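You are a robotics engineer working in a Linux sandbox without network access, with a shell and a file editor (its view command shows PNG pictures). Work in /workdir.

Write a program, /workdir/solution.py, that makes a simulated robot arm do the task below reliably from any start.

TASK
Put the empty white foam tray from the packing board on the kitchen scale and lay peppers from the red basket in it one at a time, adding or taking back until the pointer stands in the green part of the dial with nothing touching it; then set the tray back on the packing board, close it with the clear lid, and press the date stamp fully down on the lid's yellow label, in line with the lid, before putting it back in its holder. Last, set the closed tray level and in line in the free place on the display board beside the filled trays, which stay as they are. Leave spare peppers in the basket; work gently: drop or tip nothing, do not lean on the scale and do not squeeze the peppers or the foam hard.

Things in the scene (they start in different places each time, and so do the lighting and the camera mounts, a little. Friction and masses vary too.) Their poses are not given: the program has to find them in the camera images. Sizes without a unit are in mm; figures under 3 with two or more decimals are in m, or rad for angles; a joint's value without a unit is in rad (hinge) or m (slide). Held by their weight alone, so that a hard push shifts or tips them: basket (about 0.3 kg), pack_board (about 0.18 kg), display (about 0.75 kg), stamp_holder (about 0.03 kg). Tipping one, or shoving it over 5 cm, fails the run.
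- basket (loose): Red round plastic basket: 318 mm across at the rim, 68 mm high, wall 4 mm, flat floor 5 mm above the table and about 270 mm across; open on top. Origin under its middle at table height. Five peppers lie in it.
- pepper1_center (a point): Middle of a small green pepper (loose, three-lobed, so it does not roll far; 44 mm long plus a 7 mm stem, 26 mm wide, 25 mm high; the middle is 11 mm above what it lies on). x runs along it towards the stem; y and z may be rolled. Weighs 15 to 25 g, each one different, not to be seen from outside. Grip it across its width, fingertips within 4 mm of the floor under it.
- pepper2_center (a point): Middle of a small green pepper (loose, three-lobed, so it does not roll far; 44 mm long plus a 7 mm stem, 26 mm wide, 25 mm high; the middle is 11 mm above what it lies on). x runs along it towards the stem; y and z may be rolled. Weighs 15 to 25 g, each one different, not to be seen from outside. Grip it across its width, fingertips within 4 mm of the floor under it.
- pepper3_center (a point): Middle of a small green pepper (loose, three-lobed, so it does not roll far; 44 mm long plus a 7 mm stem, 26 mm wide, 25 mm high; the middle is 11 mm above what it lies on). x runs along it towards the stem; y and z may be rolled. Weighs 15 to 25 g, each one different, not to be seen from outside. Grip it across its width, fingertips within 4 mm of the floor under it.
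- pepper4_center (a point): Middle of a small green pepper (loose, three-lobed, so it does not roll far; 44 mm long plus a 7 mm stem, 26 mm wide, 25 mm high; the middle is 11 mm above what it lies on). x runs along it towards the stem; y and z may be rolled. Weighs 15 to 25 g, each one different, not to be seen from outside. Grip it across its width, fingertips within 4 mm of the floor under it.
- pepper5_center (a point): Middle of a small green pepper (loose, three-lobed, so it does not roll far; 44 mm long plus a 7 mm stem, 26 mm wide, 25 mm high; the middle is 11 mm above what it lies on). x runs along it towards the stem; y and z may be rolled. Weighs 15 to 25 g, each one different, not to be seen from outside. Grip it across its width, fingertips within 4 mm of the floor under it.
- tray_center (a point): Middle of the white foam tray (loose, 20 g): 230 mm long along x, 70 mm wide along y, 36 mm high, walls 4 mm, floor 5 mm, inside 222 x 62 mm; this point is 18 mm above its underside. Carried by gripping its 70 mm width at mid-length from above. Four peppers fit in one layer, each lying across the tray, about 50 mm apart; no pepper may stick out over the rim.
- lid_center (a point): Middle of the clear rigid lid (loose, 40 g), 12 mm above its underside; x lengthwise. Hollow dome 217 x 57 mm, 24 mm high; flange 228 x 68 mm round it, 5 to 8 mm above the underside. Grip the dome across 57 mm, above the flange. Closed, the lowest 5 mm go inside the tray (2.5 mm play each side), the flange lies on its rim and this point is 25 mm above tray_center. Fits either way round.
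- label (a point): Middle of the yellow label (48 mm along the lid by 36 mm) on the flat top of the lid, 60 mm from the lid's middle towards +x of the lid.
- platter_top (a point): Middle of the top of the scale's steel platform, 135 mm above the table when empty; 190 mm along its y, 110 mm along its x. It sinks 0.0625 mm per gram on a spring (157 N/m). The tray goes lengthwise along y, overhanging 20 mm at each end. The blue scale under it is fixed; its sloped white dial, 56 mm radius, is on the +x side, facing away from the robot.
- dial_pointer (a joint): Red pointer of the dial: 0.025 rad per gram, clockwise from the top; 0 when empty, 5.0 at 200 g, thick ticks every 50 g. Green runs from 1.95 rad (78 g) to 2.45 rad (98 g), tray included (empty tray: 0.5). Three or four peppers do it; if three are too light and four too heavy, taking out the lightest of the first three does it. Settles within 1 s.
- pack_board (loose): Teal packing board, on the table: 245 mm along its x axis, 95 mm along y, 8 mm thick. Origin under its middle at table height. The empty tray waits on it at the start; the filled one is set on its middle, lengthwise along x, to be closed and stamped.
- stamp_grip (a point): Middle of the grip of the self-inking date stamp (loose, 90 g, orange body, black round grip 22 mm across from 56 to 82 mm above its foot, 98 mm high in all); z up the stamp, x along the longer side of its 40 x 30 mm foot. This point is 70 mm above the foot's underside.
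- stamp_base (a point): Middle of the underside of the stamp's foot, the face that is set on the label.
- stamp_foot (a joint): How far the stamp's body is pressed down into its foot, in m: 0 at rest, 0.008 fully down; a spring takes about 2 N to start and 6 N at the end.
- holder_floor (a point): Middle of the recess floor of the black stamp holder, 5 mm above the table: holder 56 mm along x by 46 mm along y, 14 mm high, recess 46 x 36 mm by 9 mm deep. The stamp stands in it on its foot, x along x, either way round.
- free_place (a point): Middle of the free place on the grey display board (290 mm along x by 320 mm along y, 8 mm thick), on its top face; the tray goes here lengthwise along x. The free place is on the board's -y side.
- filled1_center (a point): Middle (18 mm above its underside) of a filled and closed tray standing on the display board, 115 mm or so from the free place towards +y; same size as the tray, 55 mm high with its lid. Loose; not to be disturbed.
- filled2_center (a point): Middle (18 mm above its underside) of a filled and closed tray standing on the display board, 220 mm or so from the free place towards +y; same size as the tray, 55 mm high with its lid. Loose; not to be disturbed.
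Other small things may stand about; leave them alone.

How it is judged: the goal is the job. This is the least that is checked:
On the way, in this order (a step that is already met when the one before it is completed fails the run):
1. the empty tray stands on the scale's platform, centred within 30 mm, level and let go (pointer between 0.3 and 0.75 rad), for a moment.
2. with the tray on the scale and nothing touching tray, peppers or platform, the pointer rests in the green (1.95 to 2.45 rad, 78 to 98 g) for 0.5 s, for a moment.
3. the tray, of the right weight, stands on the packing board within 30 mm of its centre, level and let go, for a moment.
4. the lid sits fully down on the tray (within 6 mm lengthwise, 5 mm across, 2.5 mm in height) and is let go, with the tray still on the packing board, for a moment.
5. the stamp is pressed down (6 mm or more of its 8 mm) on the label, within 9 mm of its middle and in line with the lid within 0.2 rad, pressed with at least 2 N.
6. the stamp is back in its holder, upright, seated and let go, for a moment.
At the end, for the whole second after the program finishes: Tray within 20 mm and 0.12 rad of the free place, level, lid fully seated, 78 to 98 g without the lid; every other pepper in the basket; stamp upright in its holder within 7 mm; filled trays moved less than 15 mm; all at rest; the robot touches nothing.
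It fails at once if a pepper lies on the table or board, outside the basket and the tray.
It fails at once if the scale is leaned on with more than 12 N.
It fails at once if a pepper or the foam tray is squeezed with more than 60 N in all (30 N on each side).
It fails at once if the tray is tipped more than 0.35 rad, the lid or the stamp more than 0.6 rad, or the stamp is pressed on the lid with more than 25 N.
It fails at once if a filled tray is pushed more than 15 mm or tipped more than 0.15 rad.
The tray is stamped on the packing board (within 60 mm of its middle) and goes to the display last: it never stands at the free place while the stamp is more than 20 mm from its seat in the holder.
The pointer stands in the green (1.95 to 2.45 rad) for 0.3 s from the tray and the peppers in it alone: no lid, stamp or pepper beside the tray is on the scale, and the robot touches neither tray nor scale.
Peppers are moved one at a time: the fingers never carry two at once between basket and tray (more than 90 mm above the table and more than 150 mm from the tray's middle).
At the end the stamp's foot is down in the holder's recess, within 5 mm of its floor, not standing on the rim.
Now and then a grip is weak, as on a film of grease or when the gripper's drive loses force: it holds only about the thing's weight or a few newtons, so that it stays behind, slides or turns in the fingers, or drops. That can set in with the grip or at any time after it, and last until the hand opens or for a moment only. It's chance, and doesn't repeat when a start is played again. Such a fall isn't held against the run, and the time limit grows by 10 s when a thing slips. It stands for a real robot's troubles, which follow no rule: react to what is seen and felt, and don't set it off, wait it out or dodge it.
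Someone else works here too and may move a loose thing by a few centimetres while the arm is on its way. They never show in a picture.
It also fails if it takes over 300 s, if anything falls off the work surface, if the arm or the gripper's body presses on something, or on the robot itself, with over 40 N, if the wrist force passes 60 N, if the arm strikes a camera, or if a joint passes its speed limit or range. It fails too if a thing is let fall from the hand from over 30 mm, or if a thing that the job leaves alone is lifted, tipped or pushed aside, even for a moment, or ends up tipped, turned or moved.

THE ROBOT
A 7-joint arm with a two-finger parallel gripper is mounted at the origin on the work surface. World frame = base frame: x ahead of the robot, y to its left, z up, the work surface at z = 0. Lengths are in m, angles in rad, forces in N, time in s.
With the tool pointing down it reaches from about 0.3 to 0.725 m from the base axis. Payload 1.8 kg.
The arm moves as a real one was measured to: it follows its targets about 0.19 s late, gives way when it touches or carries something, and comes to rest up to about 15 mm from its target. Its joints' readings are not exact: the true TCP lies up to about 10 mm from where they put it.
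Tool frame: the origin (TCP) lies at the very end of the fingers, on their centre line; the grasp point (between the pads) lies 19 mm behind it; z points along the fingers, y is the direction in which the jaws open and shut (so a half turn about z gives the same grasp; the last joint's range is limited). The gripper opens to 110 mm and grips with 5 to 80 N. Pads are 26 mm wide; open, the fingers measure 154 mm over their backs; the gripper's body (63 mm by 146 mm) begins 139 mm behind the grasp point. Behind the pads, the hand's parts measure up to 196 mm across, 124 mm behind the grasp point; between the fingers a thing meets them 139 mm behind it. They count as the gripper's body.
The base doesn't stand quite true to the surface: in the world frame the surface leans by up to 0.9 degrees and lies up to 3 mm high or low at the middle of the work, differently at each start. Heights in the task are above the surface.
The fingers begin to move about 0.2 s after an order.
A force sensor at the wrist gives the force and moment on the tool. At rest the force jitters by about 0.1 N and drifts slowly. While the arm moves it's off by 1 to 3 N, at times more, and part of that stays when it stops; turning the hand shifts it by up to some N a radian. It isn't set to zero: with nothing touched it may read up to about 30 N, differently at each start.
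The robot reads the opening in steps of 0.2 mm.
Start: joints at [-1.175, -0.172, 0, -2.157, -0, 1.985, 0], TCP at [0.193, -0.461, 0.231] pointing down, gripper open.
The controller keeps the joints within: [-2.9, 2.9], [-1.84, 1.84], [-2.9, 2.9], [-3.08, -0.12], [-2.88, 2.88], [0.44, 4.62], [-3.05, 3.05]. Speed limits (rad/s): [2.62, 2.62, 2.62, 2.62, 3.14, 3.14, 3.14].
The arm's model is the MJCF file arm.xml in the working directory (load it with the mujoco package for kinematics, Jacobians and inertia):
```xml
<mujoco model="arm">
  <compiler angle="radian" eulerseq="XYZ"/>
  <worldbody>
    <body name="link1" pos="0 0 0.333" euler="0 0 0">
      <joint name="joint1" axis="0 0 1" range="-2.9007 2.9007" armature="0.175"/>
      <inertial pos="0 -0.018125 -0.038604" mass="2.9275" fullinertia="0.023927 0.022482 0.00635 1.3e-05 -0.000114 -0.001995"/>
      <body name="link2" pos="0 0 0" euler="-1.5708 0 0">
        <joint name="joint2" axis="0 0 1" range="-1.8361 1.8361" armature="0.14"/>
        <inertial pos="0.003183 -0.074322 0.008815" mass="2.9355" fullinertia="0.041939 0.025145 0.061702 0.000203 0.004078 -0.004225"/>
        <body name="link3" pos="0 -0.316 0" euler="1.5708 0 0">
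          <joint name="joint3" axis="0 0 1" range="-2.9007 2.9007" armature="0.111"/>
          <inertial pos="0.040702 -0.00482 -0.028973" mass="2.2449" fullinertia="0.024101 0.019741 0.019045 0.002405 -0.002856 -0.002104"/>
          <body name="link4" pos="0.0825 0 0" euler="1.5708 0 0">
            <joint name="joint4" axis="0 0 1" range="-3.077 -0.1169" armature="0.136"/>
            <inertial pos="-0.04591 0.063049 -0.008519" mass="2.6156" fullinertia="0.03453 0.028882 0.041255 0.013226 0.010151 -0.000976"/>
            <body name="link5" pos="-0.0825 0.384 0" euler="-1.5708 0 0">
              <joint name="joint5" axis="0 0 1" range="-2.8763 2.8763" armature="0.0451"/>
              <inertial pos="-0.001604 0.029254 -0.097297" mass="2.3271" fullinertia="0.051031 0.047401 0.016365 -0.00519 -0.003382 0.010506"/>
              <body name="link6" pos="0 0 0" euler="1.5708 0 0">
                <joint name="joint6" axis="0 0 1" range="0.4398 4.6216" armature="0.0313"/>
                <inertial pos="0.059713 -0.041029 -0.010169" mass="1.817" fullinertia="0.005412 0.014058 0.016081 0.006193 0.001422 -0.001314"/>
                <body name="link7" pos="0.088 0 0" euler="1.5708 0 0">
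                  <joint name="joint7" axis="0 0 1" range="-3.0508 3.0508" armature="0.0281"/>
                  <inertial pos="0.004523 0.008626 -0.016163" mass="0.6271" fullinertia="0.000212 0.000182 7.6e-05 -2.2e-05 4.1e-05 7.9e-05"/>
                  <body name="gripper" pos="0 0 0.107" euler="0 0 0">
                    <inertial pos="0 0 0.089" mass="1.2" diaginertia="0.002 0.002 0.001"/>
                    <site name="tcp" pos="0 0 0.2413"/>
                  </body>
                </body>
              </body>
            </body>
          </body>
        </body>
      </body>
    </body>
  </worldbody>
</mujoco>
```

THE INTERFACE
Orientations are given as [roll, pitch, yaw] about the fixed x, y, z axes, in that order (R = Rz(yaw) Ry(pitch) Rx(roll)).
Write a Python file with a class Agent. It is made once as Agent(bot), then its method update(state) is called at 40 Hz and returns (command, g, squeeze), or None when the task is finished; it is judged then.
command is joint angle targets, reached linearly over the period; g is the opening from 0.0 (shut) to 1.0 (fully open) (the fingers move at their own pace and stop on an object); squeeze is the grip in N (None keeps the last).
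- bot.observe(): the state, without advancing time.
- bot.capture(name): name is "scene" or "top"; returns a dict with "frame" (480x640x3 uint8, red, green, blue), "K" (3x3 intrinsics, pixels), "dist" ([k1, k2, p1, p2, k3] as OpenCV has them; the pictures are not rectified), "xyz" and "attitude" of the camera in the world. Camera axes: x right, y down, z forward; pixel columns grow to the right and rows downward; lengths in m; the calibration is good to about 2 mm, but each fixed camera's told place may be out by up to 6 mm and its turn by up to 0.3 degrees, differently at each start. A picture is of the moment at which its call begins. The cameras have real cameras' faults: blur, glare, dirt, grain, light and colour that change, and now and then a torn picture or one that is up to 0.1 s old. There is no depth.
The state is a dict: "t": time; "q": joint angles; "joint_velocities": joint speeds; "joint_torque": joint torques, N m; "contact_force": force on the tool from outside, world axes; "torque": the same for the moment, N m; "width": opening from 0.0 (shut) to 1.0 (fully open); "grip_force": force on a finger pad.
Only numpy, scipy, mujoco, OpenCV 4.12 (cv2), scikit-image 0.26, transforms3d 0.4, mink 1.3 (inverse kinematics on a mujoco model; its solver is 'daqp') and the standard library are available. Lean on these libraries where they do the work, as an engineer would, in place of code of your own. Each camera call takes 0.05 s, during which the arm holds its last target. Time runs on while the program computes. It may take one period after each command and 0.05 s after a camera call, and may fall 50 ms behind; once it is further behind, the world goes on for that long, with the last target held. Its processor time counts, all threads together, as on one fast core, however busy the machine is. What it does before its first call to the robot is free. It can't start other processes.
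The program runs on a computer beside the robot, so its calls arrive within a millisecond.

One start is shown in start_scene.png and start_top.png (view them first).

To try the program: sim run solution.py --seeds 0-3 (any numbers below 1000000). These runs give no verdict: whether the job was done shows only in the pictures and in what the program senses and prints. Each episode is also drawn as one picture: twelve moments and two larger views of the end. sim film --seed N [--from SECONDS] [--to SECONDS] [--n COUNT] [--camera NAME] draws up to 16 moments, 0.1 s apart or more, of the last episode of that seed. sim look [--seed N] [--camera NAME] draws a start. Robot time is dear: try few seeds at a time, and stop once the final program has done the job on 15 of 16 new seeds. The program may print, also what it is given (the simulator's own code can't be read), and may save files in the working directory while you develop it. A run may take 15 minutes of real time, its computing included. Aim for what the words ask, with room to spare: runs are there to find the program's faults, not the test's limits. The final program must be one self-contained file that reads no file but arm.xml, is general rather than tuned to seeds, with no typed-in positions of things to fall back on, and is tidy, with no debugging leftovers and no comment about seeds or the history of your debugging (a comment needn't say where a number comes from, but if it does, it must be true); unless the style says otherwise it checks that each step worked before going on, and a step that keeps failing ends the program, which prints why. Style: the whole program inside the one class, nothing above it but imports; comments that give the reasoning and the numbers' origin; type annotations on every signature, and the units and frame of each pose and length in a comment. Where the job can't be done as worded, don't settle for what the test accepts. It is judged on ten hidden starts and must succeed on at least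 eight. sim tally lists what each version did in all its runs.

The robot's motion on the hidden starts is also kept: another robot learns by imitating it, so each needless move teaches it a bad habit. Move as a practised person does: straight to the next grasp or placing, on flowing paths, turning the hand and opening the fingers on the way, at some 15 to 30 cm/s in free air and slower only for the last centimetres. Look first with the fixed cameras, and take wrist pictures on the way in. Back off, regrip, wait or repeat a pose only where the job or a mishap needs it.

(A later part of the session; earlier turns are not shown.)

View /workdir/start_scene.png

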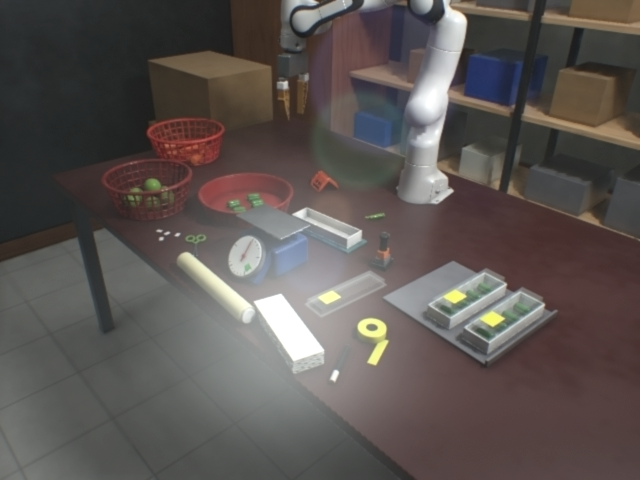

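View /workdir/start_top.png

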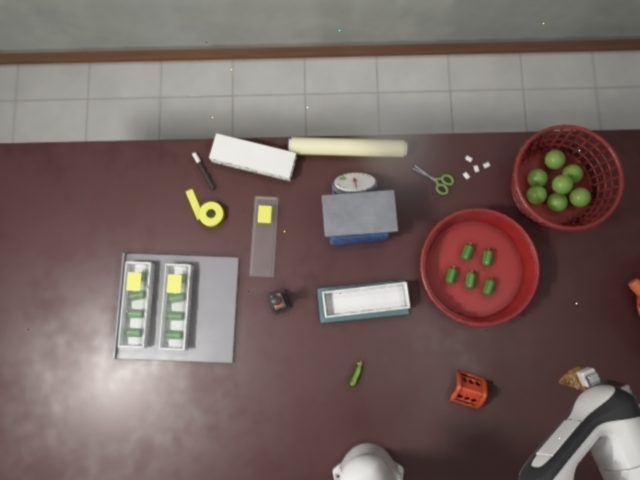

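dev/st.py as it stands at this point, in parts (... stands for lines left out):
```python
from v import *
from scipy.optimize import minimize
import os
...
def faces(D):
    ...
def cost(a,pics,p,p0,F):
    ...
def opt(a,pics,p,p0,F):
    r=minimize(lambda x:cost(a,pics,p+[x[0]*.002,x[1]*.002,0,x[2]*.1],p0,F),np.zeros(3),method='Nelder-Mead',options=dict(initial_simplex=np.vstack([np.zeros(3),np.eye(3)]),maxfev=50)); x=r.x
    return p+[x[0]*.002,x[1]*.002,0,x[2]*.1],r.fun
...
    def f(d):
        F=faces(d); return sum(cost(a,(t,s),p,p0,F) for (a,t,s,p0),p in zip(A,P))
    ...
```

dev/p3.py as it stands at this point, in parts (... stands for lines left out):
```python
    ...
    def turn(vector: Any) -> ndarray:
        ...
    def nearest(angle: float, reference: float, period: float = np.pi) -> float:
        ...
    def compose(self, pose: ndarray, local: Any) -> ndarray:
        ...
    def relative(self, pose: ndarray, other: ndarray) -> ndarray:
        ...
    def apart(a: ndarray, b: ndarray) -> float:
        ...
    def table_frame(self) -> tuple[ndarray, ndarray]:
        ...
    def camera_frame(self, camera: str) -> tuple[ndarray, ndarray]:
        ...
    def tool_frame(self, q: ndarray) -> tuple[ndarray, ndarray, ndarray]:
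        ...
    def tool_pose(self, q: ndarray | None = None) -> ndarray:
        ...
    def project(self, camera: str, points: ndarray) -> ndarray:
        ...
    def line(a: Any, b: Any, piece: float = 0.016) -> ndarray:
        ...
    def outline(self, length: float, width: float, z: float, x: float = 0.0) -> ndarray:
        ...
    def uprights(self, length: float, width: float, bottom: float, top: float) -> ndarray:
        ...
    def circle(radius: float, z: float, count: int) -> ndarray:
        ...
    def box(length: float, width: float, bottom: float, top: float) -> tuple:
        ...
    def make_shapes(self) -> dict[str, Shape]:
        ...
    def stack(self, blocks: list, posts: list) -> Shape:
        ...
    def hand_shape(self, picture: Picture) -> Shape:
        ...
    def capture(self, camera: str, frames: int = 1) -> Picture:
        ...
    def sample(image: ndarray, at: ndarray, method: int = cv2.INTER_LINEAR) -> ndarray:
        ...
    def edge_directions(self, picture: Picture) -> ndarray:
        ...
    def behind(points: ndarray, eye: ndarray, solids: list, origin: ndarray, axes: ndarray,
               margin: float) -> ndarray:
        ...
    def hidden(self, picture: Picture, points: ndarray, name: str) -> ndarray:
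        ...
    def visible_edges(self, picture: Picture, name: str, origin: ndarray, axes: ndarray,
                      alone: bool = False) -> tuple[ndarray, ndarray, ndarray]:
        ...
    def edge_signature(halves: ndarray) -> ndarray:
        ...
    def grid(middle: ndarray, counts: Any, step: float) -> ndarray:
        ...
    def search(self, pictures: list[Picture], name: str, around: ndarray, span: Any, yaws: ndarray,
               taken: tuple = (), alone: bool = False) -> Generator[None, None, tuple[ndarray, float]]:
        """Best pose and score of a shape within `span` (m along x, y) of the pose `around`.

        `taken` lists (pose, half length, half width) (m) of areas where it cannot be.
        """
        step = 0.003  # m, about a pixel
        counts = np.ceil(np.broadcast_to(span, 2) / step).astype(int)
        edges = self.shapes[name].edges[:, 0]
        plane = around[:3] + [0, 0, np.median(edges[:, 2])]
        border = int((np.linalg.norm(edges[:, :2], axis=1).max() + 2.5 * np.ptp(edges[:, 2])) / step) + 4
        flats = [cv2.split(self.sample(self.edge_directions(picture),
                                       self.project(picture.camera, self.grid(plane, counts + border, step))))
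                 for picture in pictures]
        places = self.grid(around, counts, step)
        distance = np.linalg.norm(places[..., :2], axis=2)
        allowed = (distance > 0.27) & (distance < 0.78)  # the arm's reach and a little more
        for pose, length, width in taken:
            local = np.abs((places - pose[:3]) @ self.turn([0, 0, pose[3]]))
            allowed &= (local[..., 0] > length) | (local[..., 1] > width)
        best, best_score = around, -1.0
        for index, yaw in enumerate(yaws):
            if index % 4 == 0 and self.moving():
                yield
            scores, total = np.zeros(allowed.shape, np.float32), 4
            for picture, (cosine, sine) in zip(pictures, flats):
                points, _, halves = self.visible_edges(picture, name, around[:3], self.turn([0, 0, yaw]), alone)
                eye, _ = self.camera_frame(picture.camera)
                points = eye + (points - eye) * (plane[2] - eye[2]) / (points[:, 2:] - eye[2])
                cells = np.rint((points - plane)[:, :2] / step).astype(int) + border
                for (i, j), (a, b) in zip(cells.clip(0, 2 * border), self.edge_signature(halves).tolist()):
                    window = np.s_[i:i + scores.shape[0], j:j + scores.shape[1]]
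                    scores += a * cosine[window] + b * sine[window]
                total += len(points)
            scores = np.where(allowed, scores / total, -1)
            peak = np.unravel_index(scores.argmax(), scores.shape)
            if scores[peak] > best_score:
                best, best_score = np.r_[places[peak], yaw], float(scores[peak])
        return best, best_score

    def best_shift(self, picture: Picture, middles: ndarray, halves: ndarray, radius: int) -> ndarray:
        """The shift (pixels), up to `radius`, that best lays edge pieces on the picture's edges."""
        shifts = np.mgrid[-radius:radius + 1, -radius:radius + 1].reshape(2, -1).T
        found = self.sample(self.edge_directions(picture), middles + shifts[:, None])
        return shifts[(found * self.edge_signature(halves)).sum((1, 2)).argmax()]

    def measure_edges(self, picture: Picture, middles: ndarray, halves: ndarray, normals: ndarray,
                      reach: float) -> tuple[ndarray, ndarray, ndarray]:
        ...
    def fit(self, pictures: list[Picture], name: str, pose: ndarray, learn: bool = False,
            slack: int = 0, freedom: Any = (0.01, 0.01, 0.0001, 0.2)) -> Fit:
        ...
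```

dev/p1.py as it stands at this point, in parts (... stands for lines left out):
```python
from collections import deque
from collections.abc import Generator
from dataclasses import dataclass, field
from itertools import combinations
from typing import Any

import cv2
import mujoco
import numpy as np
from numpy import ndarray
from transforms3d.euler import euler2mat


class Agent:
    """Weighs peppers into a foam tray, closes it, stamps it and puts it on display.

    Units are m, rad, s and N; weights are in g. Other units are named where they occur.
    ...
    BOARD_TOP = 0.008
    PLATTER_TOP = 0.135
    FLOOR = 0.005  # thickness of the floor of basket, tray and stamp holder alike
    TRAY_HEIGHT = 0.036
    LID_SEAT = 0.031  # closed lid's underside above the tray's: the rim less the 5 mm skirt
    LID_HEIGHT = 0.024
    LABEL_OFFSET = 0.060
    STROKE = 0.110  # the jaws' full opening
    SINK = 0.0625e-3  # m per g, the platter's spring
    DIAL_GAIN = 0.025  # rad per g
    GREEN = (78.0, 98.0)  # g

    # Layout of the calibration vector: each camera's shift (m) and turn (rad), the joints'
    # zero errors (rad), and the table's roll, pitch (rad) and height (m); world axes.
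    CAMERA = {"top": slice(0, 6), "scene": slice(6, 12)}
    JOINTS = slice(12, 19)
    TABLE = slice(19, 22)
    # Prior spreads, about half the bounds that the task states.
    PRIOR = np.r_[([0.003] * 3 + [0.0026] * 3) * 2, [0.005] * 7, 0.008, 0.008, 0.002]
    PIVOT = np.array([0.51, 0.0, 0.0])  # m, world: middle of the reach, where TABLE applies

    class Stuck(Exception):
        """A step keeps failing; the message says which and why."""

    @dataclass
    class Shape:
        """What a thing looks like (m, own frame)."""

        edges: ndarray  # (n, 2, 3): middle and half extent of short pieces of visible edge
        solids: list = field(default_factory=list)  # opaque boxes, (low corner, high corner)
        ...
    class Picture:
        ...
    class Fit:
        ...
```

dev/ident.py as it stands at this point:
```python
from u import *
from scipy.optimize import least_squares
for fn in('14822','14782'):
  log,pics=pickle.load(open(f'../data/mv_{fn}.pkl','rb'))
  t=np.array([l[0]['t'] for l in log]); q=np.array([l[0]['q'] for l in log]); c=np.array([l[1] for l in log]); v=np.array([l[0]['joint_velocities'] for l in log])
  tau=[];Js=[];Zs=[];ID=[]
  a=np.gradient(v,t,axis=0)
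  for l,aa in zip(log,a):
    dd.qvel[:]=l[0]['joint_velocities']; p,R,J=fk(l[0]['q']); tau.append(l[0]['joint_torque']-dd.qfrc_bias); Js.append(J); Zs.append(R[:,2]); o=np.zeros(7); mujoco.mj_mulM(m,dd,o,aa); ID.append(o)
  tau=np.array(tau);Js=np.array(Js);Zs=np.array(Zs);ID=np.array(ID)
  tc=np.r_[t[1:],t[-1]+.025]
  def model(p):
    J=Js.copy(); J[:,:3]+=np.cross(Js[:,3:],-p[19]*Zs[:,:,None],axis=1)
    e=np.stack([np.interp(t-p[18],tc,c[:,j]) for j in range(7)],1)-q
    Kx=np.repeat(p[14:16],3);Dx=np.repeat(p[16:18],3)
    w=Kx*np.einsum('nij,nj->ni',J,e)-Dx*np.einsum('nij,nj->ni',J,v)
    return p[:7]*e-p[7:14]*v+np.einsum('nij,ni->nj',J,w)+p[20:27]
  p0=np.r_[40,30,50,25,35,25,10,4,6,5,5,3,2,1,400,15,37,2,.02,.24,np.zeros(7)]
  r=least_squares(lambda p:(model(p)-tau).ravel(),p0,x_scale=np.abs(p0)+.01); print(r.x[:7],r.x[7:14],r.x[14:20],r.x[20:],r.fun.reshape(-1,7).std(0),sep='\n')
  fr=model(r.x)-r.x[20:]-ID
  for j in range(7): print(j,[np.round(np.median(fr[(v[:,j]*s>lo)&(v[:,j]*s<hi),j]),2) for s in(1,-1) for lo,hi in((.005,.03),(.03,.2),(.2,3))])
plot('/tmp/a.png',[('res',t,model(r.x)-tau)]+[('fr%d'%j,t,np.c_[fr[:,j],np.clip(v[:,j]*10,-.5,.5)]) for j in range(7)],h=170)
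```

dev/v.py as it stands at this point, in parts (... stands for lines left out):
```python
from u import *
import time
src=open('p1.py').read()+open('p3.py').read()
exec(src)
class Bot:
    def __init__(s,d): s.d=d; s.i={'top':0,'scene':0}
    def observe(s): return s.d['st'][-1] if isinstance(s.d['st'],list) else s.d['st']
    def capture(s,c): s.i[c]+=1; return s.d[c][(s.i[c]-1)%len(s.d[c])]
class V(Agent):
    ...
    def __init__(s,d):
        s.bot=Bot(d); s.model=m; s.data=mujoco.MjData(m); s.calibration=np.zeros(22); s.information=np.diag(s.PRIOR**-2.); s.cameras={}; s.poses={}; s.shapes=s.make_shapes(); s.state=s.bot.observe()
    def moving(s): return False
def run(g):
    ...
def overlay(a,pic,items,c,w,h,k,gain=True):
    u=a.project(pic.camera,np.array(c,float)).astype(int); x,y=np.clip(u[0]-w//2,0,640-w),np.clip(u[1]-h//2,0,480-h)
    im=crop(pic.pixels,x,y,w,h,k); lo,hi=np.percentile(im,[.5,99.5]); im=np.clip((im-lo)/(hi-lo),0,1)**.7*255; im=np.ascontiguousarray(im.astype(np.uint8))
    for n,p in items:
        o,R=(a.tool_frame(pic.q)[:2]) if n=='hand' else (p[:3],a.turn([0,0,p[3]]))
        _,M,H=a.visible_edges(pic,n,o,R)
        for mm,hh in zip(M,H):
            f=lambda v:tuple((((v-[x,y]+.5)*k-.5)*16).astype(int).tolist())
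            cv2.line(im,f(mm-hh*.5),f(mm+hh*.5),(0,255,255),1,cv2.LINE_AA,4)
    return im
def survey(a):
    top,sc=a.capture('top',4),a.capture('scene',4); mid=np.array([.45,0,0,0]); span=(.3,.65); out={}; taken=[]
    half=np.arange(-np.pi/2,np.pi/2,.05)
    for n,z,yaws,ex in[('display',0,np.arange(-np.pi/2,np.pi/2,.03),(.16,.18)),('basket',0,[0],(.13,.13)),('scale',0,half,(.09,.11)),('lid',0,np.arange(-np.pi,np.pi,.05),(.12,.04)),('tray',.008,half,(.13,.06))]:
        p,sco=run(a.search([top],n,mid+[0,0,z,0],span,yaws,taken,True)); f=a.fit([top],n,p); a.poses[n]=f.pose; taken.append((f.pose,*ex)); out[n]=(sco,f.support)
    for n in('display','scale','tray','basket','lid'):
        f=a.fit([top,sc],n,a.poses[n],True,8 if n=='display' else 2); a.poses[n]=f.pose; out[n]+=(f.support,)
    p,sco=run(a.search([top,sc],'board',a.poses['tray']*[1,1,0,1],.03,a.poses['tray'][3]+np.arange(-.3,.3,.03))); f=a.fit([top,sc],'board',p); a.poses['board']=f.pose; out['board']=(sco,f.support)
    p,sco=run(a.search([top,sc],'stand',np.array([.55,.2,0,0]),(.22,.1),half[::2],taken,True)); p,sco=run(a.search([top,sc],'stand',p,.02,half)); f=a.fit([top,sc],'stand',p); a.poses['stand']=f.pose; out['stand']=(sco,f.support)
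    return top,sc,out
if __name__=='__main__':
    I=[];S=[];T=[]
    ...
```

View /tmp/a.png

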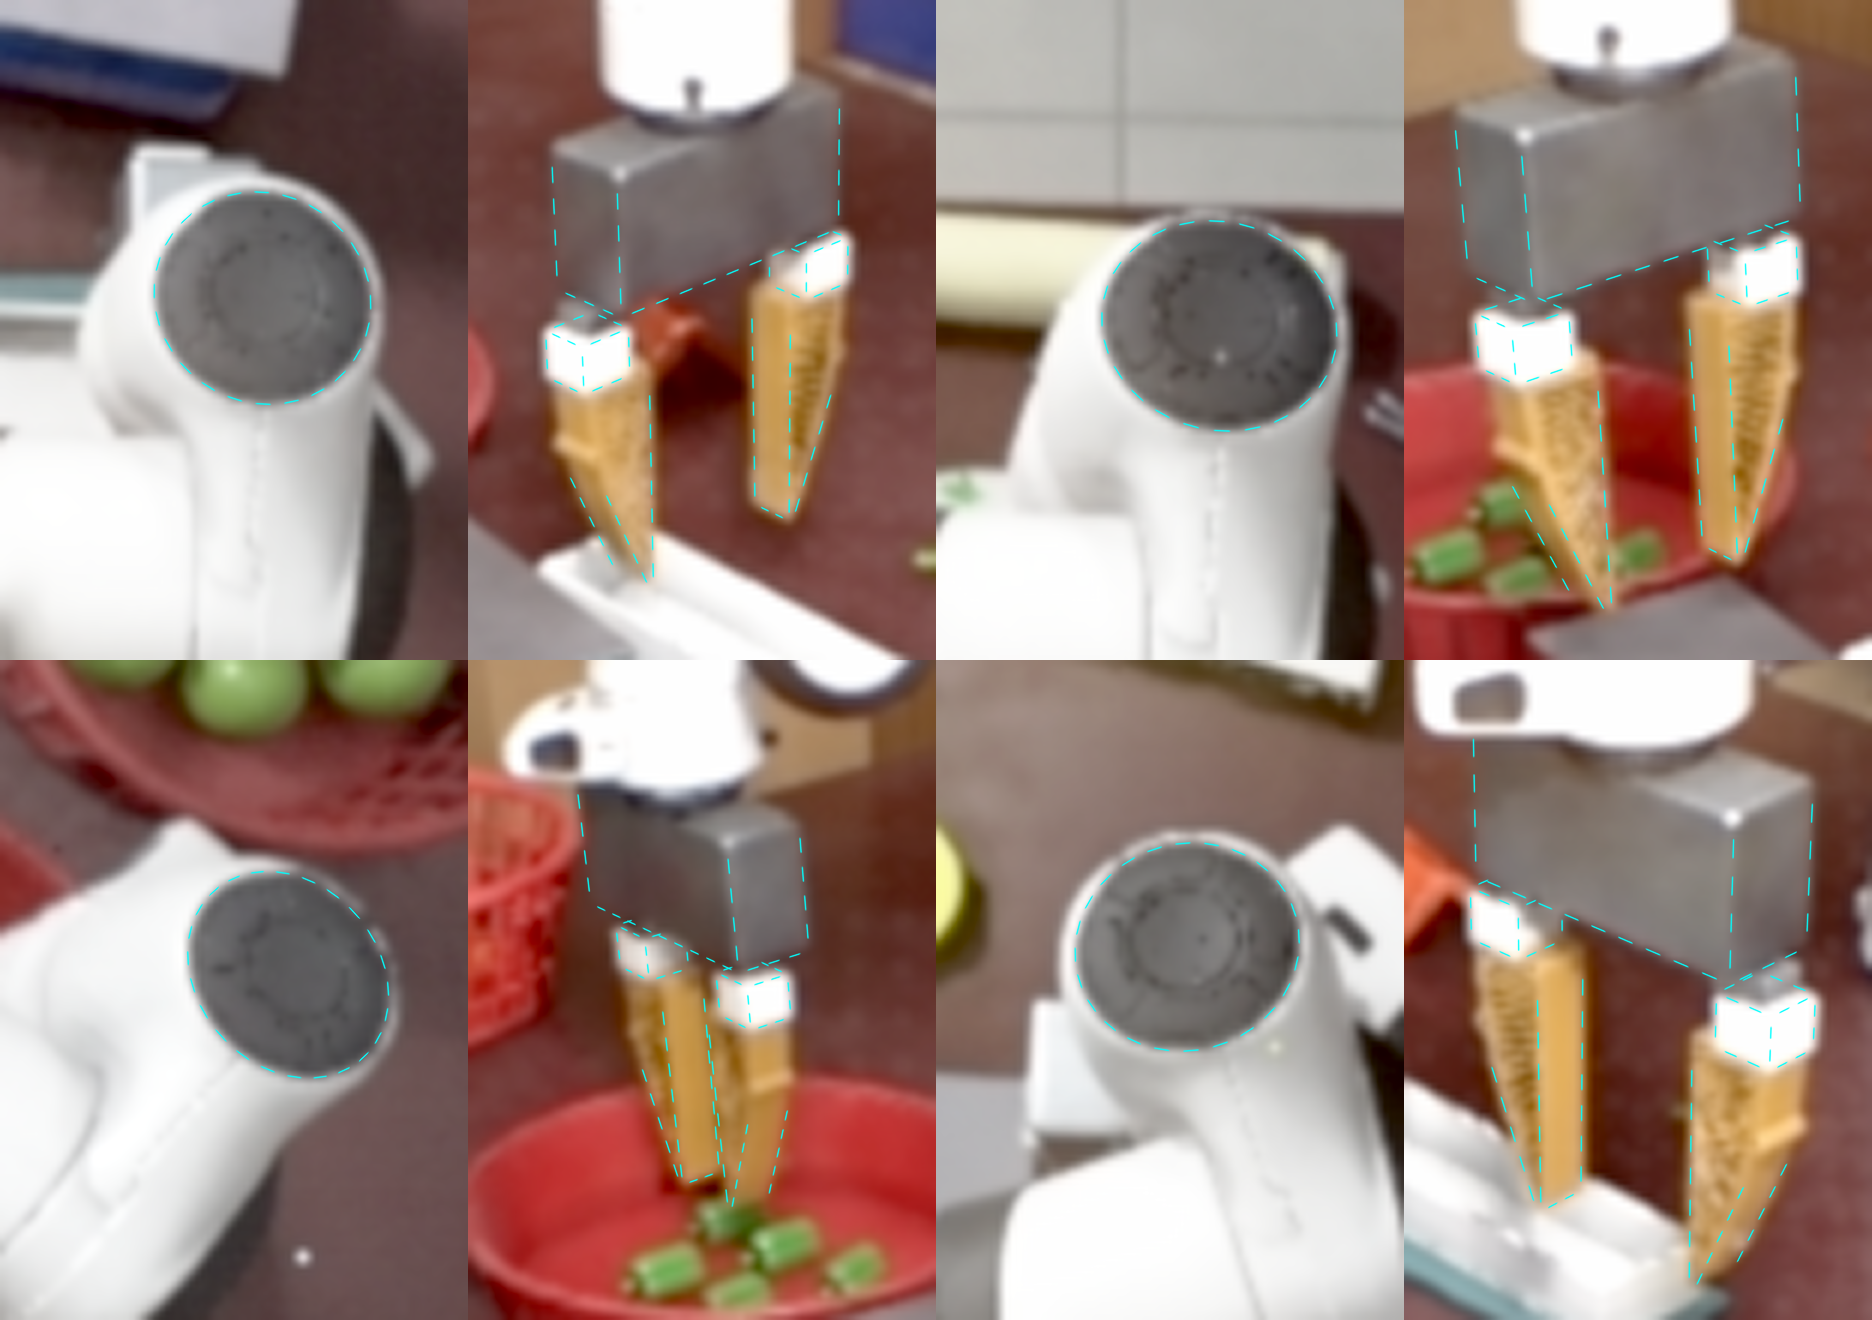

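```bash
cd /workdir/dev; export OMP_NUM_THREADS=1
sed -i 's/\[0.005\] \* 7, 0.008/[0.005] * 4, [0.015] * 3, 0.008/; s/^import mujoco/import mink\nimport mujoco/; s/^from transforms3d/from scipy.optimize import least_squares\nfrom scipy.special import expit\nfrom transforms3d/' p1.py
cat > p4.py <<'E'
    def faces(self, name: str) -> list[ndarray]:
        """Corners (m, own frame) of each face of a stacked shape, in the order to paint them."""
        faces = []
        for (_, _, bottom), (x, y, top) in self.shapes[name].solids:
            ring = [(x, y), (-x, y), (-x, -y), (x, -y)]
            faces += [np.array([(*a, bottom), (*b, bottom), (*b, top), (*a, top)])
                      for a, b in zip(ring, ring[1:] + ring[:1])]
            faces.append(np.c_[ring, [top] * 4])
        for radius, *ends in self.shapes[name].posts:
            faces.append(np.vstack([self.circle(radius, z, 12)[:, 0] for z in ends]))
        return faces

    def fit_faces(self, pictures: list[Picture], name: str, pose: ndarray) -> tuple[ndarray, float]:
        """Refine the pose of the stamp or its holder; returns it and its misfit (lower is better).

        Their edges lie only a pixel or two apart, too close to measure singly. So the faces are
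        painted, each in whatever colour suits best, and the painting is compared with the picture.
        """
        faces = self.faces(name)
        corners, breaks = np.vstack(faces), np.cumsum([len(face) for face in faces])[:-1]
        views = []
        for picture in pictures:
            at = self.project(picture.camera, corners @ self.turn([0, 0, pose[3]]).T + pose[:3])
            low, high = at.min(0).astype(int) - 6, at.max(0).astype(int) + 8
            pixels = np.mgrid[low[0]:high[0], low[1]:high[1]].T
            eye, axes = self.camera_frame(picture.camera)
            rays = np.insert(pixels.reshape(-1, 2), 2, 1, 1) @ np.linalg.inv(self.cameras[picture.camera][2]).T
            seen = ~self.hidden(picture, eye + rays @ axes.T * ((pose[:3] - eye) @ axes[:, 2]), name)
            if seen.mean() > 0.4:
                views.append((picture, low, high - low, seen, self.sample(picture.pixels, pixels).reshape(-1, 3)[seen]))

        def misfit(step: ndarray) -> float:
            """Misfit of the pose moved by `step` (x, y in m, yaw in rad)."""
            points = corners @ self.turn([0, 0, pose[3] + step[2]]).T + pose[:3] + [*step[:2], 0]
            total = 0.0
            for picture, low, size, seen, colours in views:
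                canvas, count = np.zeros(4 * size[::-1], np.uint8), 0  # four times as fine
                at = (self.project(picture.camera, points) - low) * 4 + 1.5
                for face in np.split((at * 16).astype(np.int32), breaks):
                    if len(face) > 4 or cv2.contourArea(face, True) < 0:  # it faces the camera
                        count += 1
                        cv2.fillConvexPoly(canvas, cv2.convexHull(face), count, shift=4)
                cover = np.eye(count + 1, dtype=np.float32)[canvas]
                cover = cv2.resize(cover, size, interpolation=cv2.INTER_AREA)
                cover = cv2.GaussianBlur(cover, (5, 5), self.BLUR).reshape(len(seen), -1)[seen]
                # Each colour is drawn towards its face's mean, lest a sliver take a wild one.
                sums = cover.T @ colours
                palette = np.linalg.solve(cover.T @ cover + np.eye(count + 1),
                                          sums + sums / (cover.sum(0)[:, None] + 1e-6))
                errors = ((colours - cover @ palette) ** 2).sum(1)
                total += np.log(np.sqrt(errors + picture.grain ** 2).mean())
            return total

        simplex = np.vstack([np.zeros(3), np.diag([0.004, 0.004, 0.2])])
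        best = minimize(misfit, simplex[0], method="Nelder-Mead",
                        options={"initial_simplex": simplex, "maxfev": 55})
        return pose + np.insert(best.x, 2, 0), float(best.fun)

    # ------------------------------------------------------------------ peppers and dial

    @staticmethod
    def greenness(pixels: ndarray) -> ndarray:
        """By how many grey levels green exceeds both other colours."""
        return pixels[..., 1] - np.maximum(pixels[..., 0], pixels[..., 2])

    def find_peppers(self, picture: Picture, around: ndarray, span: Any) -> list[ndarray]:
        """Poses of the peppers at the height of `around` and within `span` (m along x, y) of it.

        The yaw points towards the stem.
        """
        step = 0.002  # m
        counts = np.ceil(np.broadcast_to(span, 2) / step).astype(int) + 16
        points = self.grid(around + [0, 0, 0.013, 0], counts, step)  # halfway up a pepper
        colours = self.sample(picture.pixels, self.project(picture.camera, points))
        green = cv2.GaussianBlur(self.greenness(colours), (0, 0), 1.0)
        eligible = cv2.blur(green, (5, 5)) > 0.04 * cv2.blur(colours[..., 1], (5, 5)) + 1
        # Measured against the surroundings, so that red, white and steel grounds all serve.
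        relief = cv2.morphologyEx(green, cv2.MORPH_TOPHAT, np.ones((27, 27)))
        patch, yaws = self.grid(np.zeros(3), (16, 16), step), np.arange(0, np.pi, np.pi / 8)
        scores = np.array([cv2.matchTemplate(relief, self.pepper_parts(patch @ self.turn([0, 0, yaw]))[0]
                                             .astype(np.float32), cv2.TM_CCOEFF_NORMED) for yaw in yaws])
        inner = np.s_[16:-16, 16:-16]
        scores *= eligible[inner]
        peppers = []
        while scores.max() > 0.5:
            index, i, j = np.unravel_index(scores.argmax(), scores.shape)
            window = np.s_[max(i - 4, 0):i + 37, max(j - 4, 0):j + 37]
            pose = np.r_[points[inner][i, j, :2], around[2], yaws[index]]
            local = np.abs((points[inner] - pose[:3]) @ self.turn([0, 0, pose[3]]))
            scores[:, (local[..., 0] < 0.034) & (local[..., 1] < 0.022)] = 0
            peppers.append(self.fit_pepper(points[window], relief[window], pose))
        return peppers

    @staticmethod
    def pepper_parts(points: ndarray) -> list[ndarray]:
        """How far a pepper's body, and a stem at either end, cover points (m, own frame)."""
        x, y = points[..., 0], points[..., 1]
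        # A rectangle of 44 x 26 mm, its corners rounded by 9 mm, blurred as the camera does.
        outside = np.hypot(np.maximum(abs(x) - 0.013, 0), np.maximum(abs(y) - 0.004, 0)) - 0.009
        return [expit(-outside / 0.002)] + [np.exp(-((x - end) ** 2 + y ** 2) / 0.0055 ** 2)
                                            for end in (0.027, -0.027)]

    def fit_pepper(self, points: ndarray, relief: ndarray, pose: ndarray) -> ndarray:
        """Refine a pepper's pose on the greenness `relief` seen at `points` (m)."""
        local = (points - pose[:3]) @ self.turn([0, 0, pose[3]])
        near = (abs(local[..., 0]) < 0.036) & (abs(local[..., 1]) < 0.020)
        local, relief = local[near], relief[near]

        def explain(step: ndarray) -> tuple[ndarray, ndarray]:
            """Residuals and the parts' strengths after a step (x, y in m, own frame; yaw in rad)."""
            parts = self.pepper_parts((local - [*step[:2], 0]) @ self.turn([0, 0, step[2]]))
            return self.regress(parts + [np.ones(len(local))], relief)

        step, strengths, _ = self.optimise(explain, np.zeros(3), [0.001, 0.001, 0.05])
        return self.compose(pose, [*step[:2], 0, step[2] + np.pi * (strengths[2] > strengths[1])])

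    @staticmethod
    def regress(parts: list[ndarray], values: ndarray) -> tuple[ndarray, ndarray]:
        """Residuals and weights of the mix of `parts` that comes nearest to `values`."""
        design = np.array(parts).T
        weights = np.linalg.lstsq(design, values, rcond=1e-6)[0]
        return values - design @ weights, weights

    @staticmethod
    def optimise(explain: Callable, start: Any, scales: Any) -> tuple[ndarray, ndarray, ndarray]:
        """Minimise the residuals of `explain`; returns the unknowns, its weights and their spread."""

        def residuals(unknowns: ndarray) -> ndarray:
            """The residuals alone."""
            return explain(unknowns)[0]

        best = least_squares(residuals, start, x_scale=scales, ftol=1e-3, max_nfev=8)
        variance = np.linalg.inv(best.jac.T @ best.jac + 1e-9 * np.eye(len(best.x))).diagonal()
        return best.x, explain(best.x)[1], np.sqrt(abs(variance)) * best.fun.std()

    def read_pointer(self, picture: Picture) -> tuple[float, float]:
        """The weight that the dial shows in one picture and its standard error (both g)."""
        scale = self.poses["scale"]
        axes = self.turn([0, 0, scale[3]])
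        hub = scale[:3] + axes @ self.DIAL_HUB
        # The dial's up and right, as seen from in front of it.
        face = np.array([[-np.sin(self.DIAL_LEAN), 0, np.cos(self.DIAL_LEAN)], [0, 1, 0]]) @ axes.T
        if self.hidden(picture, hub + 0.04 * np.vstack([face, -face]), "scale").any():
            return 0.0, np.inf
        middle = self.project(picture.camera, hub)
        to_pixels = (self.project(picture.camera, hub + 0.001 * face) - middle) / 0.001
        pixels = np.mgrid[-22:23, -22:23].reshape(2, -1).T + np.rint(middle).astype(int)
        pixels = pixels[np.linalg.norm((pixels - middle) @ np.linalg.inv(to_pixels), axis=1) < 0.042]
        offsets = pixels - middle  # the face inside its ring of ticks
        red, green, _ = picture.pixels[pixels[:, 1], pixels[:, 0]].T
        # The green field dims the picture too; its shape is taken from the first look.
        empty = self.first[picture.camera].pixels[pixels[:, 1], pixels[:, 0]]
        up, right = (offsets @ np.linalg.inv(to_pixels)).T
        sector = (abs(np.arctan2(right, up) - np.mean(self.GREEN) * self.DIAL_GAIN) < 0.7) & (np.hypot(up, right) > 0.016)
        ground = [np.ones(len(up)), up, right, up * right, up ** 2, right ** 2,
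                  *((empty - np.median(empty, 0))[:, :2].T * sector)]

        def explain(unknowns: ndarray) -> tuple[ndarray, ndarray]:
            """Residuals and strengths for a pointer angle (rad) and a shift of the hub (pixels)."""
            way = np.array([np.cos(unknowns[0]), np.sin(unknowns[0])]) @ to_pixels
            at = offsets - unknowns[1:]
            along = at @ way / (way @ way)  # m from the hub
            needle, tail = (np.exp(-0.5 * ((at - along.clip(*ends)[:, None] * way) ** 2).sum(1) / self.BLUR ** 2)
                            for ends in ((0, 0.05), (-0.010, 0)))
            boss = np.exp(-0.25 * (at ** 2).sum(1) / self.BLUR ** 2)
            return self.regress([needle, needle * (along - 0.02), tail, boss] + ground, green)

        angles = np.arange(-0.3, 4.0, 0.05)
        spokes = np.c_[np.cos(angles), np.sin(angles)][:, None] * np.linspace(0.013, 0.034, 8)[:, None]
        colours = self.sample(picture.pixels, middle + spokes @ to_pixels)
        redness = (0.6 * colours[..., 0] - colours[..., 1]).mean(1)  # the green field scores about as white
        unknowns, strengths, spread = self.optimise(explain, [angles[redness.argmax()], 0, 0], [0.05, 0.5, 0.5])
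        if strengths[0] > -2 or np.hypot(*unknowns[1:]) > 2:
            return 0.0, np.inf
        return unknowns[0] / self.DIAL_GAIN, spread[0] / self.DIAL_GAIN

    # ------------------------------------------------------------------ finding things

    def taken(self, *names: str) -> list:
        """The areas that these things cover, as `search` takes them."""
        return [(self.poses[name], *abs(self.shapes[name].edges[:, 0, :2]).max(0)) for name in names]

    def find(self, pictures: list[Picture], name: str, heights: list[float], taken: list,
             slack: int = 2) -> Generator[None, None, ndarray]:
        """Find a thing anywhere within reach, its underside at one of `heights` (m).

        The top picture, which comes first, proposes places, and both pictures judge them.
        """
        radius = np.linalg.norm(self.shapes[name].edges[:, 0, :2], axis=1).max()
        period = {"basket": 0.01, "lid": 2 * np.pi}.get(name, np.pi)
        yaws = np.arange(-period / 2, period / 2, 0.007 / radius)  # the corners move 7 mm a step
        fits = []
        for height in heights:
            candidates = yield from self.search(pictures[:1], name, self.AREA + [0, 0, height, 0],
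                                                self.AREA_SPAN, yaws, taken, True)
            fits += [self.fit(pictures, name, pose, slack=slack) for pose in candidates]
        best = max(fits, key=attrgetter("support"))
        if best.support < 0.4:
            raise self.Mishap(f"the {name} cannot be found")
        return best.pose

    def find_stamp(self, pictures: list[Picture], name: str, taken: list) -> Generator[None, None, ndarray]:
        """Find the stamp anywhere within reach, by its orange body in the scene picture."""
        places = self.grid(self.AREA, (self.AREA_SPAN / 0.004).astype(int), 0.004)
        colours = self.sample(cv2.blur(pictures[1].pixels, (5, 5)), self.project("scene", places + [0, 0, 0.043]))
        red, green, blue = cv2.split(colours)
        orange = np.minimum(red - green, 2 * (green - blue)) / (red + 20) * self.allowed(places, taken)
        spot = places[np.unravel_index(orange.argmax(), orange.shape)]
        rough = yield from self.search(pictures, name, np.r_[spot, 0], 0.05, np.arange(0, np.pi, 0.15))
        # Its edges alone hardly tell its length from its width, so both are tried.
        return min((self.fit_faces(pictures, name, rough[0] + [0, 0, 0, turn]) for turn in (0, np.pi / 2)),
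                   key=itemgetter(1))[0]

    def survey(self) -> Generator:
        """Find everything before moving, and reconcile the cameras and the table."""
        pictures = [self.capture("top", 4), self.capture("scene", 4)]
        self.first = {picture.camera: picture for picture in pictures}
        self.poses.clear()
        for name, height in (("display", 0), ("scale", 0), ("basket", 0), ("lid", 0), ("tray", self.BOARD_TOP)):
            slack = 3 if self.poses else 8  # pixels by which the cameras may still disagree
            pose = yield from self.find(pictures, name, [height], self.taken(*self.poses), slack)
            self.poses[name] = self.fit(pictures, name, pose, True, slack).pose
        self.fit(pictures[1:], "hand", np.zeros(4), True, 7, self.EXACT)
        self.refit(pictures)
        tray = self.poses["tray"]
        boards = yield from self.search(pictures, "board", tray * [1, 1, 0, 1], 0.03, tray[3] + np.arange(-0.3, 0.3, 0.04))
        self.poses["board"] = self.fit(pictures, "board", boards[0]).pose
        self.poses["stand"] = yield from self.find_stamp(pictures, "stand", self.taken(*self.poses))
        # Rectangles look the same half a turn round: the dial faces away from the robot, and
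        # the display's free side is the one with less to see on it.
        scale, display = self.poses["scale"], self.poses["display"]
        scale[3] = self.nearest(scale[3], np.arctan2(scale[1], scale[0]))
        side = self.grid(np.r_[self.FREE_PLACE[:3]], (30, 8), 0.004) @ self.turn([0, 0, display[3]]).T
        busy = [self.sample(pictures[0].pixels, self.project("top", display[:3] + side * [sign, sign, 1])).std((0, 1)).sum()
                for sign in (1, -1)]
        display[3] += np.pi * (busy[0] > busy[1])
        self.look_in_basket(pictures[0])

    def refit(self, pictures: list[Picture]) -> None:
        """Fit the large things again to pictures of them, under the latest calibration."""
        for name in ("display", "scale", "basket", "lid", "tray", "board"):
            if name in self.poses:
                self.poses[name] = self.fit(pictures, name, self.poses[name], slack=2).pose

    def look_in_basket(self, picture: Picture) -> None:
        """Update the spare peppers' poses; those that the arm hides keep their last."""
        floor = self.poses["basket"] + [0, 0, self.FLOOR, 0]
        ring = self.circle(0.025, 0.013, 6)[:, 0]
        seen = [pose for pose in self.find_peppers(picture, floor, 0.135) if self.apart(pose, floor) < 0.14
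                and not self.hidden(picture, pose[:3] + ring, "pepper").any()]
        self.spares = seen + [pose for pose in self.spares if self.hidden(picture, pose[:3] + ring, "pepper").any()
                              and all(self.apart(pose, other) > 0.02 for other in seen)]

E
python - <<'E'
s=open('p3.py').read()
s=s.replace('''alone: bool = False) -> Generator[None, None, tuple[ndarray, float]]:
        """Best pose and score of a shape within `span` (m along x, y) of the pose `around`.

        `taken` lists (pose, half length, half width) (m) of areas where it cannot be.
        """''','''alone: bool = False) -> Generator[None, None, list[ndarray]]:
        """The three likeliest poses of a shape within `span` (m along x, y) of the pose `around`."""''')
a=s.index('        distance = np.linalg.norm(places'); b=s.index('        for index, yaw in enumerate(yaws)')
s=s[:a]+'''        best, best_yaw = np.full((2, *places.shape[:2]), -1, np.float32)
'''+s[b:]
s=s.replace('if index % 4 == 0 and self.moving()','if index % 3 == 2 and self.moving()').replace('np.zeros(allowed.shape, np.float32), 4','np.zeros_like(best), 4')
a=s.index('            scores = np.where(allowed'); b=s.index('    def best_shift')
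s=s[:a]+'''            best_yaw[scores > best * total] = yaw
            best = np.maximum(best, scores / total)
        best[~self.allowed(places, taken)] = -1
        poses = []
        for _ in range(3):
            peak = np.unravel_index(best.argmax(), best.shape)
            poses.append(np.r_[places[peak], best_yaw[peak]])
            cv2.circle(best, (int(peak[1]), int(peak[0])), 12, -1, cv2.FILLED)
        return poses

    def allowed(self, places: ndarray, taken: Any) -> ndarray:
        """Which places (m) are within reach and outside the areas (pose, half sizes in m) taken."""
        distance = np.linalg.norm(places[..., :2], axis=-1)
        allowed = (distance > 0.27) & (distance < 0.76)  # the arm's reach and a little more
        for pose, length, width in taken:
            local = np.abs((places - pose[:3]) @ self.turn([0, 0, pose[3]]))
            allowed &= (local[..., 0] > length) | (local[..., 1] > width)
        return allowed

'''+s[b:]
open('p3.py','w').write(s)
s=open('p1.py').read()
s=s.replace('import Generator','import Callable, Generator').replace('import least_squares','import least_squares, minimize').replace('from typing','from operator import attrgetter, itemgetter\nfrom typing')
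s=s.replace('''    class Stuck(Exception):
        """A step keeps failing; the message says which and why."""
''','''    EXACT = (0.0002,) * 4  # m, rad: prior spread of a pose that is as good as known
    AREA = np.array([0.45, 0.0, 0.0, 0.0])  # pose and half size (m) of the part of the table
    AREA_SPAN = np.array([0.31, 0.65])  # that is searched: all that is ahead and within reach
    BLUR = 0.9  # pixels, the cameras' blur as seen on thin lines
    # (inner, outer): things that lie in or on another's solid, which must not count as hiding them.
    NESTED = {("lid", "tray"), ("pepper", "tray"), ("pepper", "scale"), ("tray", "scale"),
              ("holder", "stand"), ("stamp", "stand")}
    H = np.array([0.0338, 0.4194, 0.0455, 0.1444, 0.1602, 0.2297, 0.0009, 0.0126, 0.0138, 0.0021, 0.0319, 0.0021, 0.0084, 0.0335, 0.0009, 0.0262, 0.0293, 0.1473, 0.1228, 0.0265, 0.0])

    # The arm's response, fitted to logged moves: springs and dampers at the joints (N m/rad,
    # N m s/rad) and at the tool (N/m, N m/rad; N s/m, N m s/rad), dry friction and a steady
    # load at the joints (N m), and the delay (s) from a command to its effect.
    JOINT_SPRING = np.diag([40.0, 30, 50, 25, 35, 25, 10])
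    JOINT_DAMPER = np.diag([6.3, 7.5, 5.5, 5.3, 4.5, 2.1, 1.3])
    TOOL_SPRING = np.diag([400.0] * 3 + [15.0] * 3)
    TOOL_DAMPER = np.diag([37.0] * 3 + [2.0] * 3)
    FRICTION = np.array([1.0, 1.05, 0.65, 0.87, 0.88, 0.76, 0.35])
    LOAD = np.array([0.2, -0.15, 0.2, -0.62, 0.12, -0.26, 0.0])
    DELAY = 0.08
    PERIOD = 0.025  # s

    CRUISE, CLIMB, CREEP = 0.26, 0.20, 0.018  # m/s: across, up and down, and into contact
    SPIN = 1.5  # rad/s, the hand's turning: half the last joint's limit
    RAMP = 0.45  # s to gather or lose speed, which keeps accelerations under 0.1 g
    # Per thing: width between the pads (m), fingertips above its underside (m), the opening
    # to come in with (m) and the squeeze (N; half of what peppers and foam can bear).
    GRIPS = {"tray": (0.070, 0.008, 0.100, 15.0), "pepper": (0.025, 0.002, 0.042, 12.0),
             "lid": (0.057, 0.011, 0.085, 20.0), "stamp": (0.024, 0.058, 0.065, 40.0)}

    class Mishap(Exception):
        """Something did not go as planned; the message says what."""
''').replace('applies\n\n    EXACT','applies\n    EXACT')
s=s.replace('''(78.0, 98.0)  # g
''','''(78.0, 98.0)  # g
    # Fitted to pictures: the pointer's hub (m, scale's frame), the dial's lean from upright
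    # (rad), and the free place (pose in the display's frame).
    DIAL_HUB = np.array([0.1083, 0.0, 0.066])
    DIAL_LEAN = 0.70
    FREE_PLACE = (0.0, -0.105, BOARD_TOP, 0.0)
''')
open('p1.py','w').write(s)
s=open('v.py').read()
s=s.replace("open('p3.py').read()","open('p3.py').read()+open('p4.py').read()").replace("s.poses={};","s.poses={}; s.spares=[];")
import re
s=re.sub(r"    NESTED=.*\n    H=.*\n","",s)
s=s[:s.index('def survey')]+'''def survey(a):
    run(a.survey()); return a.first['top'],a.first['scene'],0
if __name__=='__main__':
    I=[];S=[];P=pickle.load(open('stampP.pkl','rb'))
    for s in range(16):
        a=V(load(s)); t=time.process_time(); top,sc,out=survey(a); print(s,round(time.process_time()-t,2),*[a.poses[k][[0,1,3]] for k in a.poses],a.calibration[12:]*1e3)
        F=[]
        for y in(.01,.115):
            d=a.poses['display']; p=run(a.search([top],'tray',a.compose(d,[0,y,.008,0]),.02,d[3]+np.arange(-.1,.1,.02),(),True))[0]; F.append(a.relative(d,p)[:2])
        t=time.process_time(); r=[a.read_pointer(p) for p in(top,sc)]; t1=time.process_time(); a.look_in_basket(top); t2=time.process_time()
        print('    stamp',a.poses['stand']-P[s],'dial',np.ravel(r),'pep',np.array([a.nearest(p[3],0,2*np.pi) for p in a.spares]),*F,round(t1-t,3),round(t2-t1,3))
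'''
open('v.py','w').write(s)
E
python v.py
```

```text
0 1.61 [0.461 0.504 0.031] [0.681 0.045 0.058] [ 0.525 -0.333 -0.006] [ 0.45   0.249 -0.045] [ 0.452  0.011 -1.441] [ 0.449  0.012 -1.521] [0.622 0.262 0.371] [-2.089  4.277 -2.542 -4.993 23.489 -4.154  8.42   7.934  6.794  2.972]
    stamp [-0.002 -0.001  0.    -0.013] dial [-0.     0.258 -0.     0.206] pep [-0.578 -0.676 -0.444 -0.787 -0.461] [-0.006  0.004] [-0.006  0.106] 0.006 0.027
1 1.62 [0.464 0.506 0.021] [0.662 0.009 0.189] [ 0.516 -0.3   -0.006] [0.619 0.259 0.082] [ 0.438 -0.004 -1.496] [ 0.446 -0.004 -1.499] [0.434 0.233 0.028] [-0.418  4.717 -0.767 -5.764 25.51  -9.579 11.741 -0.699 15.229 -0.769]
    stamp [ 0.001 -0.004  0.    -0.02 ] dial [-0.     0.323 -0.     0.191] pep [0.396 0.416 0.288 0.708 0.378] [0.006 0.001] [-0.015  0.109] 0.006 0.023
2 1.59 [0.445 0.506 0.022] [ 0.663  0.033 -0.161] [ 0.509 -0.329 -0.006] [0.451 0.255 0.027] [ 0.449  0.039 -1.468] [ 0.448  0.037 -1.496] [0.63  0.268 2.927] [-1.982  5.552 -2.236 -4.07  18.21   5.529 13.876  8.933  5.922  1.301]
    stamp [-0.003 -0.001  0.     3.166] dial [-0.     0.266  0.913  0.17 ] pep [-0.371 -0.289 -0.677 -0.633 -0.699] [-0.006  0.007] [0.003 0.109] 0.007 0.025
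3 1.54 [ 0.47   0.506 -0.043] [ 0.642  0.027 -0.162] [ 0.498 -0.34  -0.005] [0.446 0.259 0.078] [ 0.445  0.03  -1.598] [ 0.449  0.034 -1.54 ] [0.608 0.265 4.272] [ 0.489 -0.641  0.019  2.288 23.733 -2.17  -0.031  0.995 -8.649 -1.715]
    stamp [-0.008 -0.005  0.     4.755] dial [ 0.229  0.134 -0.     0.413] pep [-2.786 -0.028  0.114  0.006 -0.085] [0.003 0.001] [-0.02   0.096] 0.007 0.024
4 1.55 [0.477 0.518 0.025] [ 0.661  0.041 -0.111] [ 0.54  -0.326 -0.005] [0.611 0.263 0.062] [ 0.439  0.016 -1.519] [ 0.45   0.023 -1.554] [0.437 0.24  2.815] [ 1.332  4.153  1.215 -8.624 16.859 15.89   9.261 -0.903 14.864  2.804]
    stamp [ 0.    -0.004 -0.     3.174] dial [0.104 0.25  0.484 0.225] pep [-0.372 -0.449 -0.487 -0.575 -0.605] [-0.006  0.004] [-0.022  0.095] 0.009 0.025
5 1.65 [ 0.445  0.503 -0.054] [0.679 0.04  0.078] [ 0.537 -0.305 -0.007] [ 0.445  0.253 -0.064] [0.44  0.014 1.424] [0.445 0.018 1.496] [ 0.619  0.276 -0.058] [-1.63   3.182 -1.835 -2.458 19.955  3.07  18.152 10.431  9.098  0.859]
    stamp [ 0.    -0.002  0.    -0.06 ] dial [-0.     0.214 -0.     0.189] pep [-0.488 -0.476 -0.499 -0.062 -0.395] [0.    0.001] [0.003 0.106] 0.007 0.027
6 1.61 [0.434 0.515 0.058] [ 0.664  0.024 -0.032] [ 0.525 -0.334 -0.006] [0.453 0.232 0.079] [ 0.45   0.008 -1.493] [ 0.457  0.012 -1.456] [0.637 0.252 0.283] [ 1.703  6.075  1.62  -6.363 17.677 21.833 11.157 -1.161 13.602  3.243]
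    stamp [ 0.001 -0.001  0.    -0.041] dial [-0.     0.248  0.521  0.213] pep [-0.005  0.047 -0.133 -0.219 -0.19 ] [-0.007  0.001] [-0.003  0.109] 0.009 0.025
7 1.59 [ 0.458  0.509 -0.019] [0.66  0.039 0.004] [ 0.526 -0.305 -0.008] [0.447 0.235 0.087] [0.452 0.002 1.396] [0.447 0.001 1.496] [0.61  0.274 0.21 ] [ 0.668  3.543  0.272 -2.252 23.634  4.035  2.993 14.886  3.334  0.291]
    stamp [-0.009 -0.003  0.    -0.048] dial [0.059 0.112 0.759 0.219] pep [ 3.116 -0.488 -0.371 -0.115 -0.232] [ 0.    -0.002] [-0.021  0.109] 0.009 0.025
8 1.63 [ 0.457  0.506 -0.007] [0.661 0.02  0.031] [ 0.508 -0.304 -0.005] [0.615 0.259 0.111] [ 0.447 -0.01   1.54 ] [ 0.447 -0.006  1.461] [0.425 0.277 3.482] [ 0.38   1.206  0.52  -0.811  9.873 19.571 19.844 -3.577 10.557  0.389]
    stamp [0.    0.    0.    3.139] dial [-0.314  0.223  0.637  0.194] pep [0.346 0.277 0.175 0.215 0.161] [0.    0.004] [-0.006  0.097] 0.011 0.03
9 1.71 [ 0.441  0.515 -0.031] [ 0.671  0.025 -0.165] [ 0.539 -0.332 -0.007] [0.628 0.253 0.024] [ 0.455  0.018 -1.414] [ 0.447  0.023 -1.504] [0.424 0.243 3.432] [ 0.728  6.594  0.713 -5.754 19.492 -0.218 21.178 -2.847 13.699  0.99 ]
    stamp [-0.006 -0.001 -0.     3.14 ] dial [0.055 0.134 0.991 0.233] pep [0.016 0.465 0.523 0.411 0.348] [-0.003  0.013] [-0.005  0.097] 0.009 0.024
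10 1.69 [ 0.443  0.513 -0.035] [0.651 0.019 0.071] [ 0.539 -0.345 -0.005] [0.613 0.251 0.065] [ 0.445 -0.007 -1.595] [ 0.438 -0.    -1.548] [0.429 0.259 3.115] [-1.296  1.259 -1.871 -4.084 27.938 -4.638  4.438 -0.827 11.019 -2.986]
    stamp [-0.001 -0.004  0.     3.085] dial [-0.     0.254  0.821  0.193] pep [-0.46  -0.212 -0.189 -0.156 -0.232] [0.006 0.004] [-0.021  0.108] 0.01 0.029
11 1.68 [0.434 0.504 3.134] [ 0.651  0.036 -0.152] [ 0.499 -0.325 -0.006] [ 0.617  0.266 -0.078] [ 0.454  0.003 -1.538] [ 0.446  0.    -1.486] [0.451 0.241 0.249] [ 3.006  3.118  2.457 -2.183 35.829  3.41   0.907  1.588  5.384  0.998]
    stamp [-0.001  0.    -0.     0.017] dial [-0.152  0.17   1.009  0.245] pep [ 2.664 -0.519 -0.691  2.797 -0.503] [ 0.    -0.002] [-0.021  0.13 ] 0.009 0.027
12 1.66 [0.466 0.513 0.044] [0.678 0.013 0.114] [ 0.502 -0.31  -0.005] [ 0.628  0.28  -0.086] [0.455 0.028 1.399] [0.448 0.026 1.473] [0.438 0.254 0.133] [ 5.275  9.734  4.699 -4.391 41.727 -3.866 -2.711  3.608 -6.822 -4.416]
    stamp [-0.005 -0.     0.     0.029] dial [-0.     0.184 -0.719  0.181] pep [-0.378 -0.644 -0.437 -0.25  -0.534] [-0.003  0.004] [-0.013  0.098] 0.009 0.027
13 1.66 [0.463 0.522 0.043] [ 0.67   0.046 -0.111] [ 0.543 -0.302 -0.006] [0.624 0.255 0.054] [0.45  0.022 1.491] [0.453 0.029 1.583] [0.455 0.262 3.343] [-0.027  5.715 -0.67  -5.582 32.805  5.744  0.79   3.673 12.805  3.454]
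    stamp [-0.002 -0.002  0.     3.16 ] dial [-0.2    0.253  0.665  0.191] pep [-0.267 -0.325 -0.537 -0.271 -0.076] [-0.004 -0.002] [-0.016  0.095] 0.011 0.029
14 1.69 [0.464 0.517 0.041] [0.678 0.004 0.173] [ 0.538 -0.332 -0.007] [ 0.443  0.241 -0.079] [ 0.446  0.038 -1.405] [ 0.434  0.033 -1.405] [0.597 0.29  1.276] [ 2.193  6.062  1.634 -5.187 30.249  0.124 -4.795 -1.913  1.59   0.143]
    stamp [-0.029  0.012 -0.     1.144] dial [ -0.      0.156 124.964   0.542] pep [ 0.304  0.434  0.066  0.179 -2.882] [-0.003 -0.002] [-0.019  0.098] 0.01 0.028
15 1.65 [0.469 0.511 0.029] [ 0.665  0.007 -0.097] [ 0.529 -0.309 -0.007] [0.43  0.254 0.089] [ 0.452 -0.011  1.437] [ 0.45  -0.005  1.532] [0.609 0.273 2.566] [  1.221   4.739   0.418  -2.562  34.715  -9.271 -10.94   15.106   7.684  -2.745]
    stamp [-0.001 -0.     0.     3.113] dial [-0.125  0.121  0.709  0.239] pep [-0.291 -0.266 -0.299 -0.326 -0.539] [0.003 0.007] [-0.021  0.101] 0.009 0.028
```

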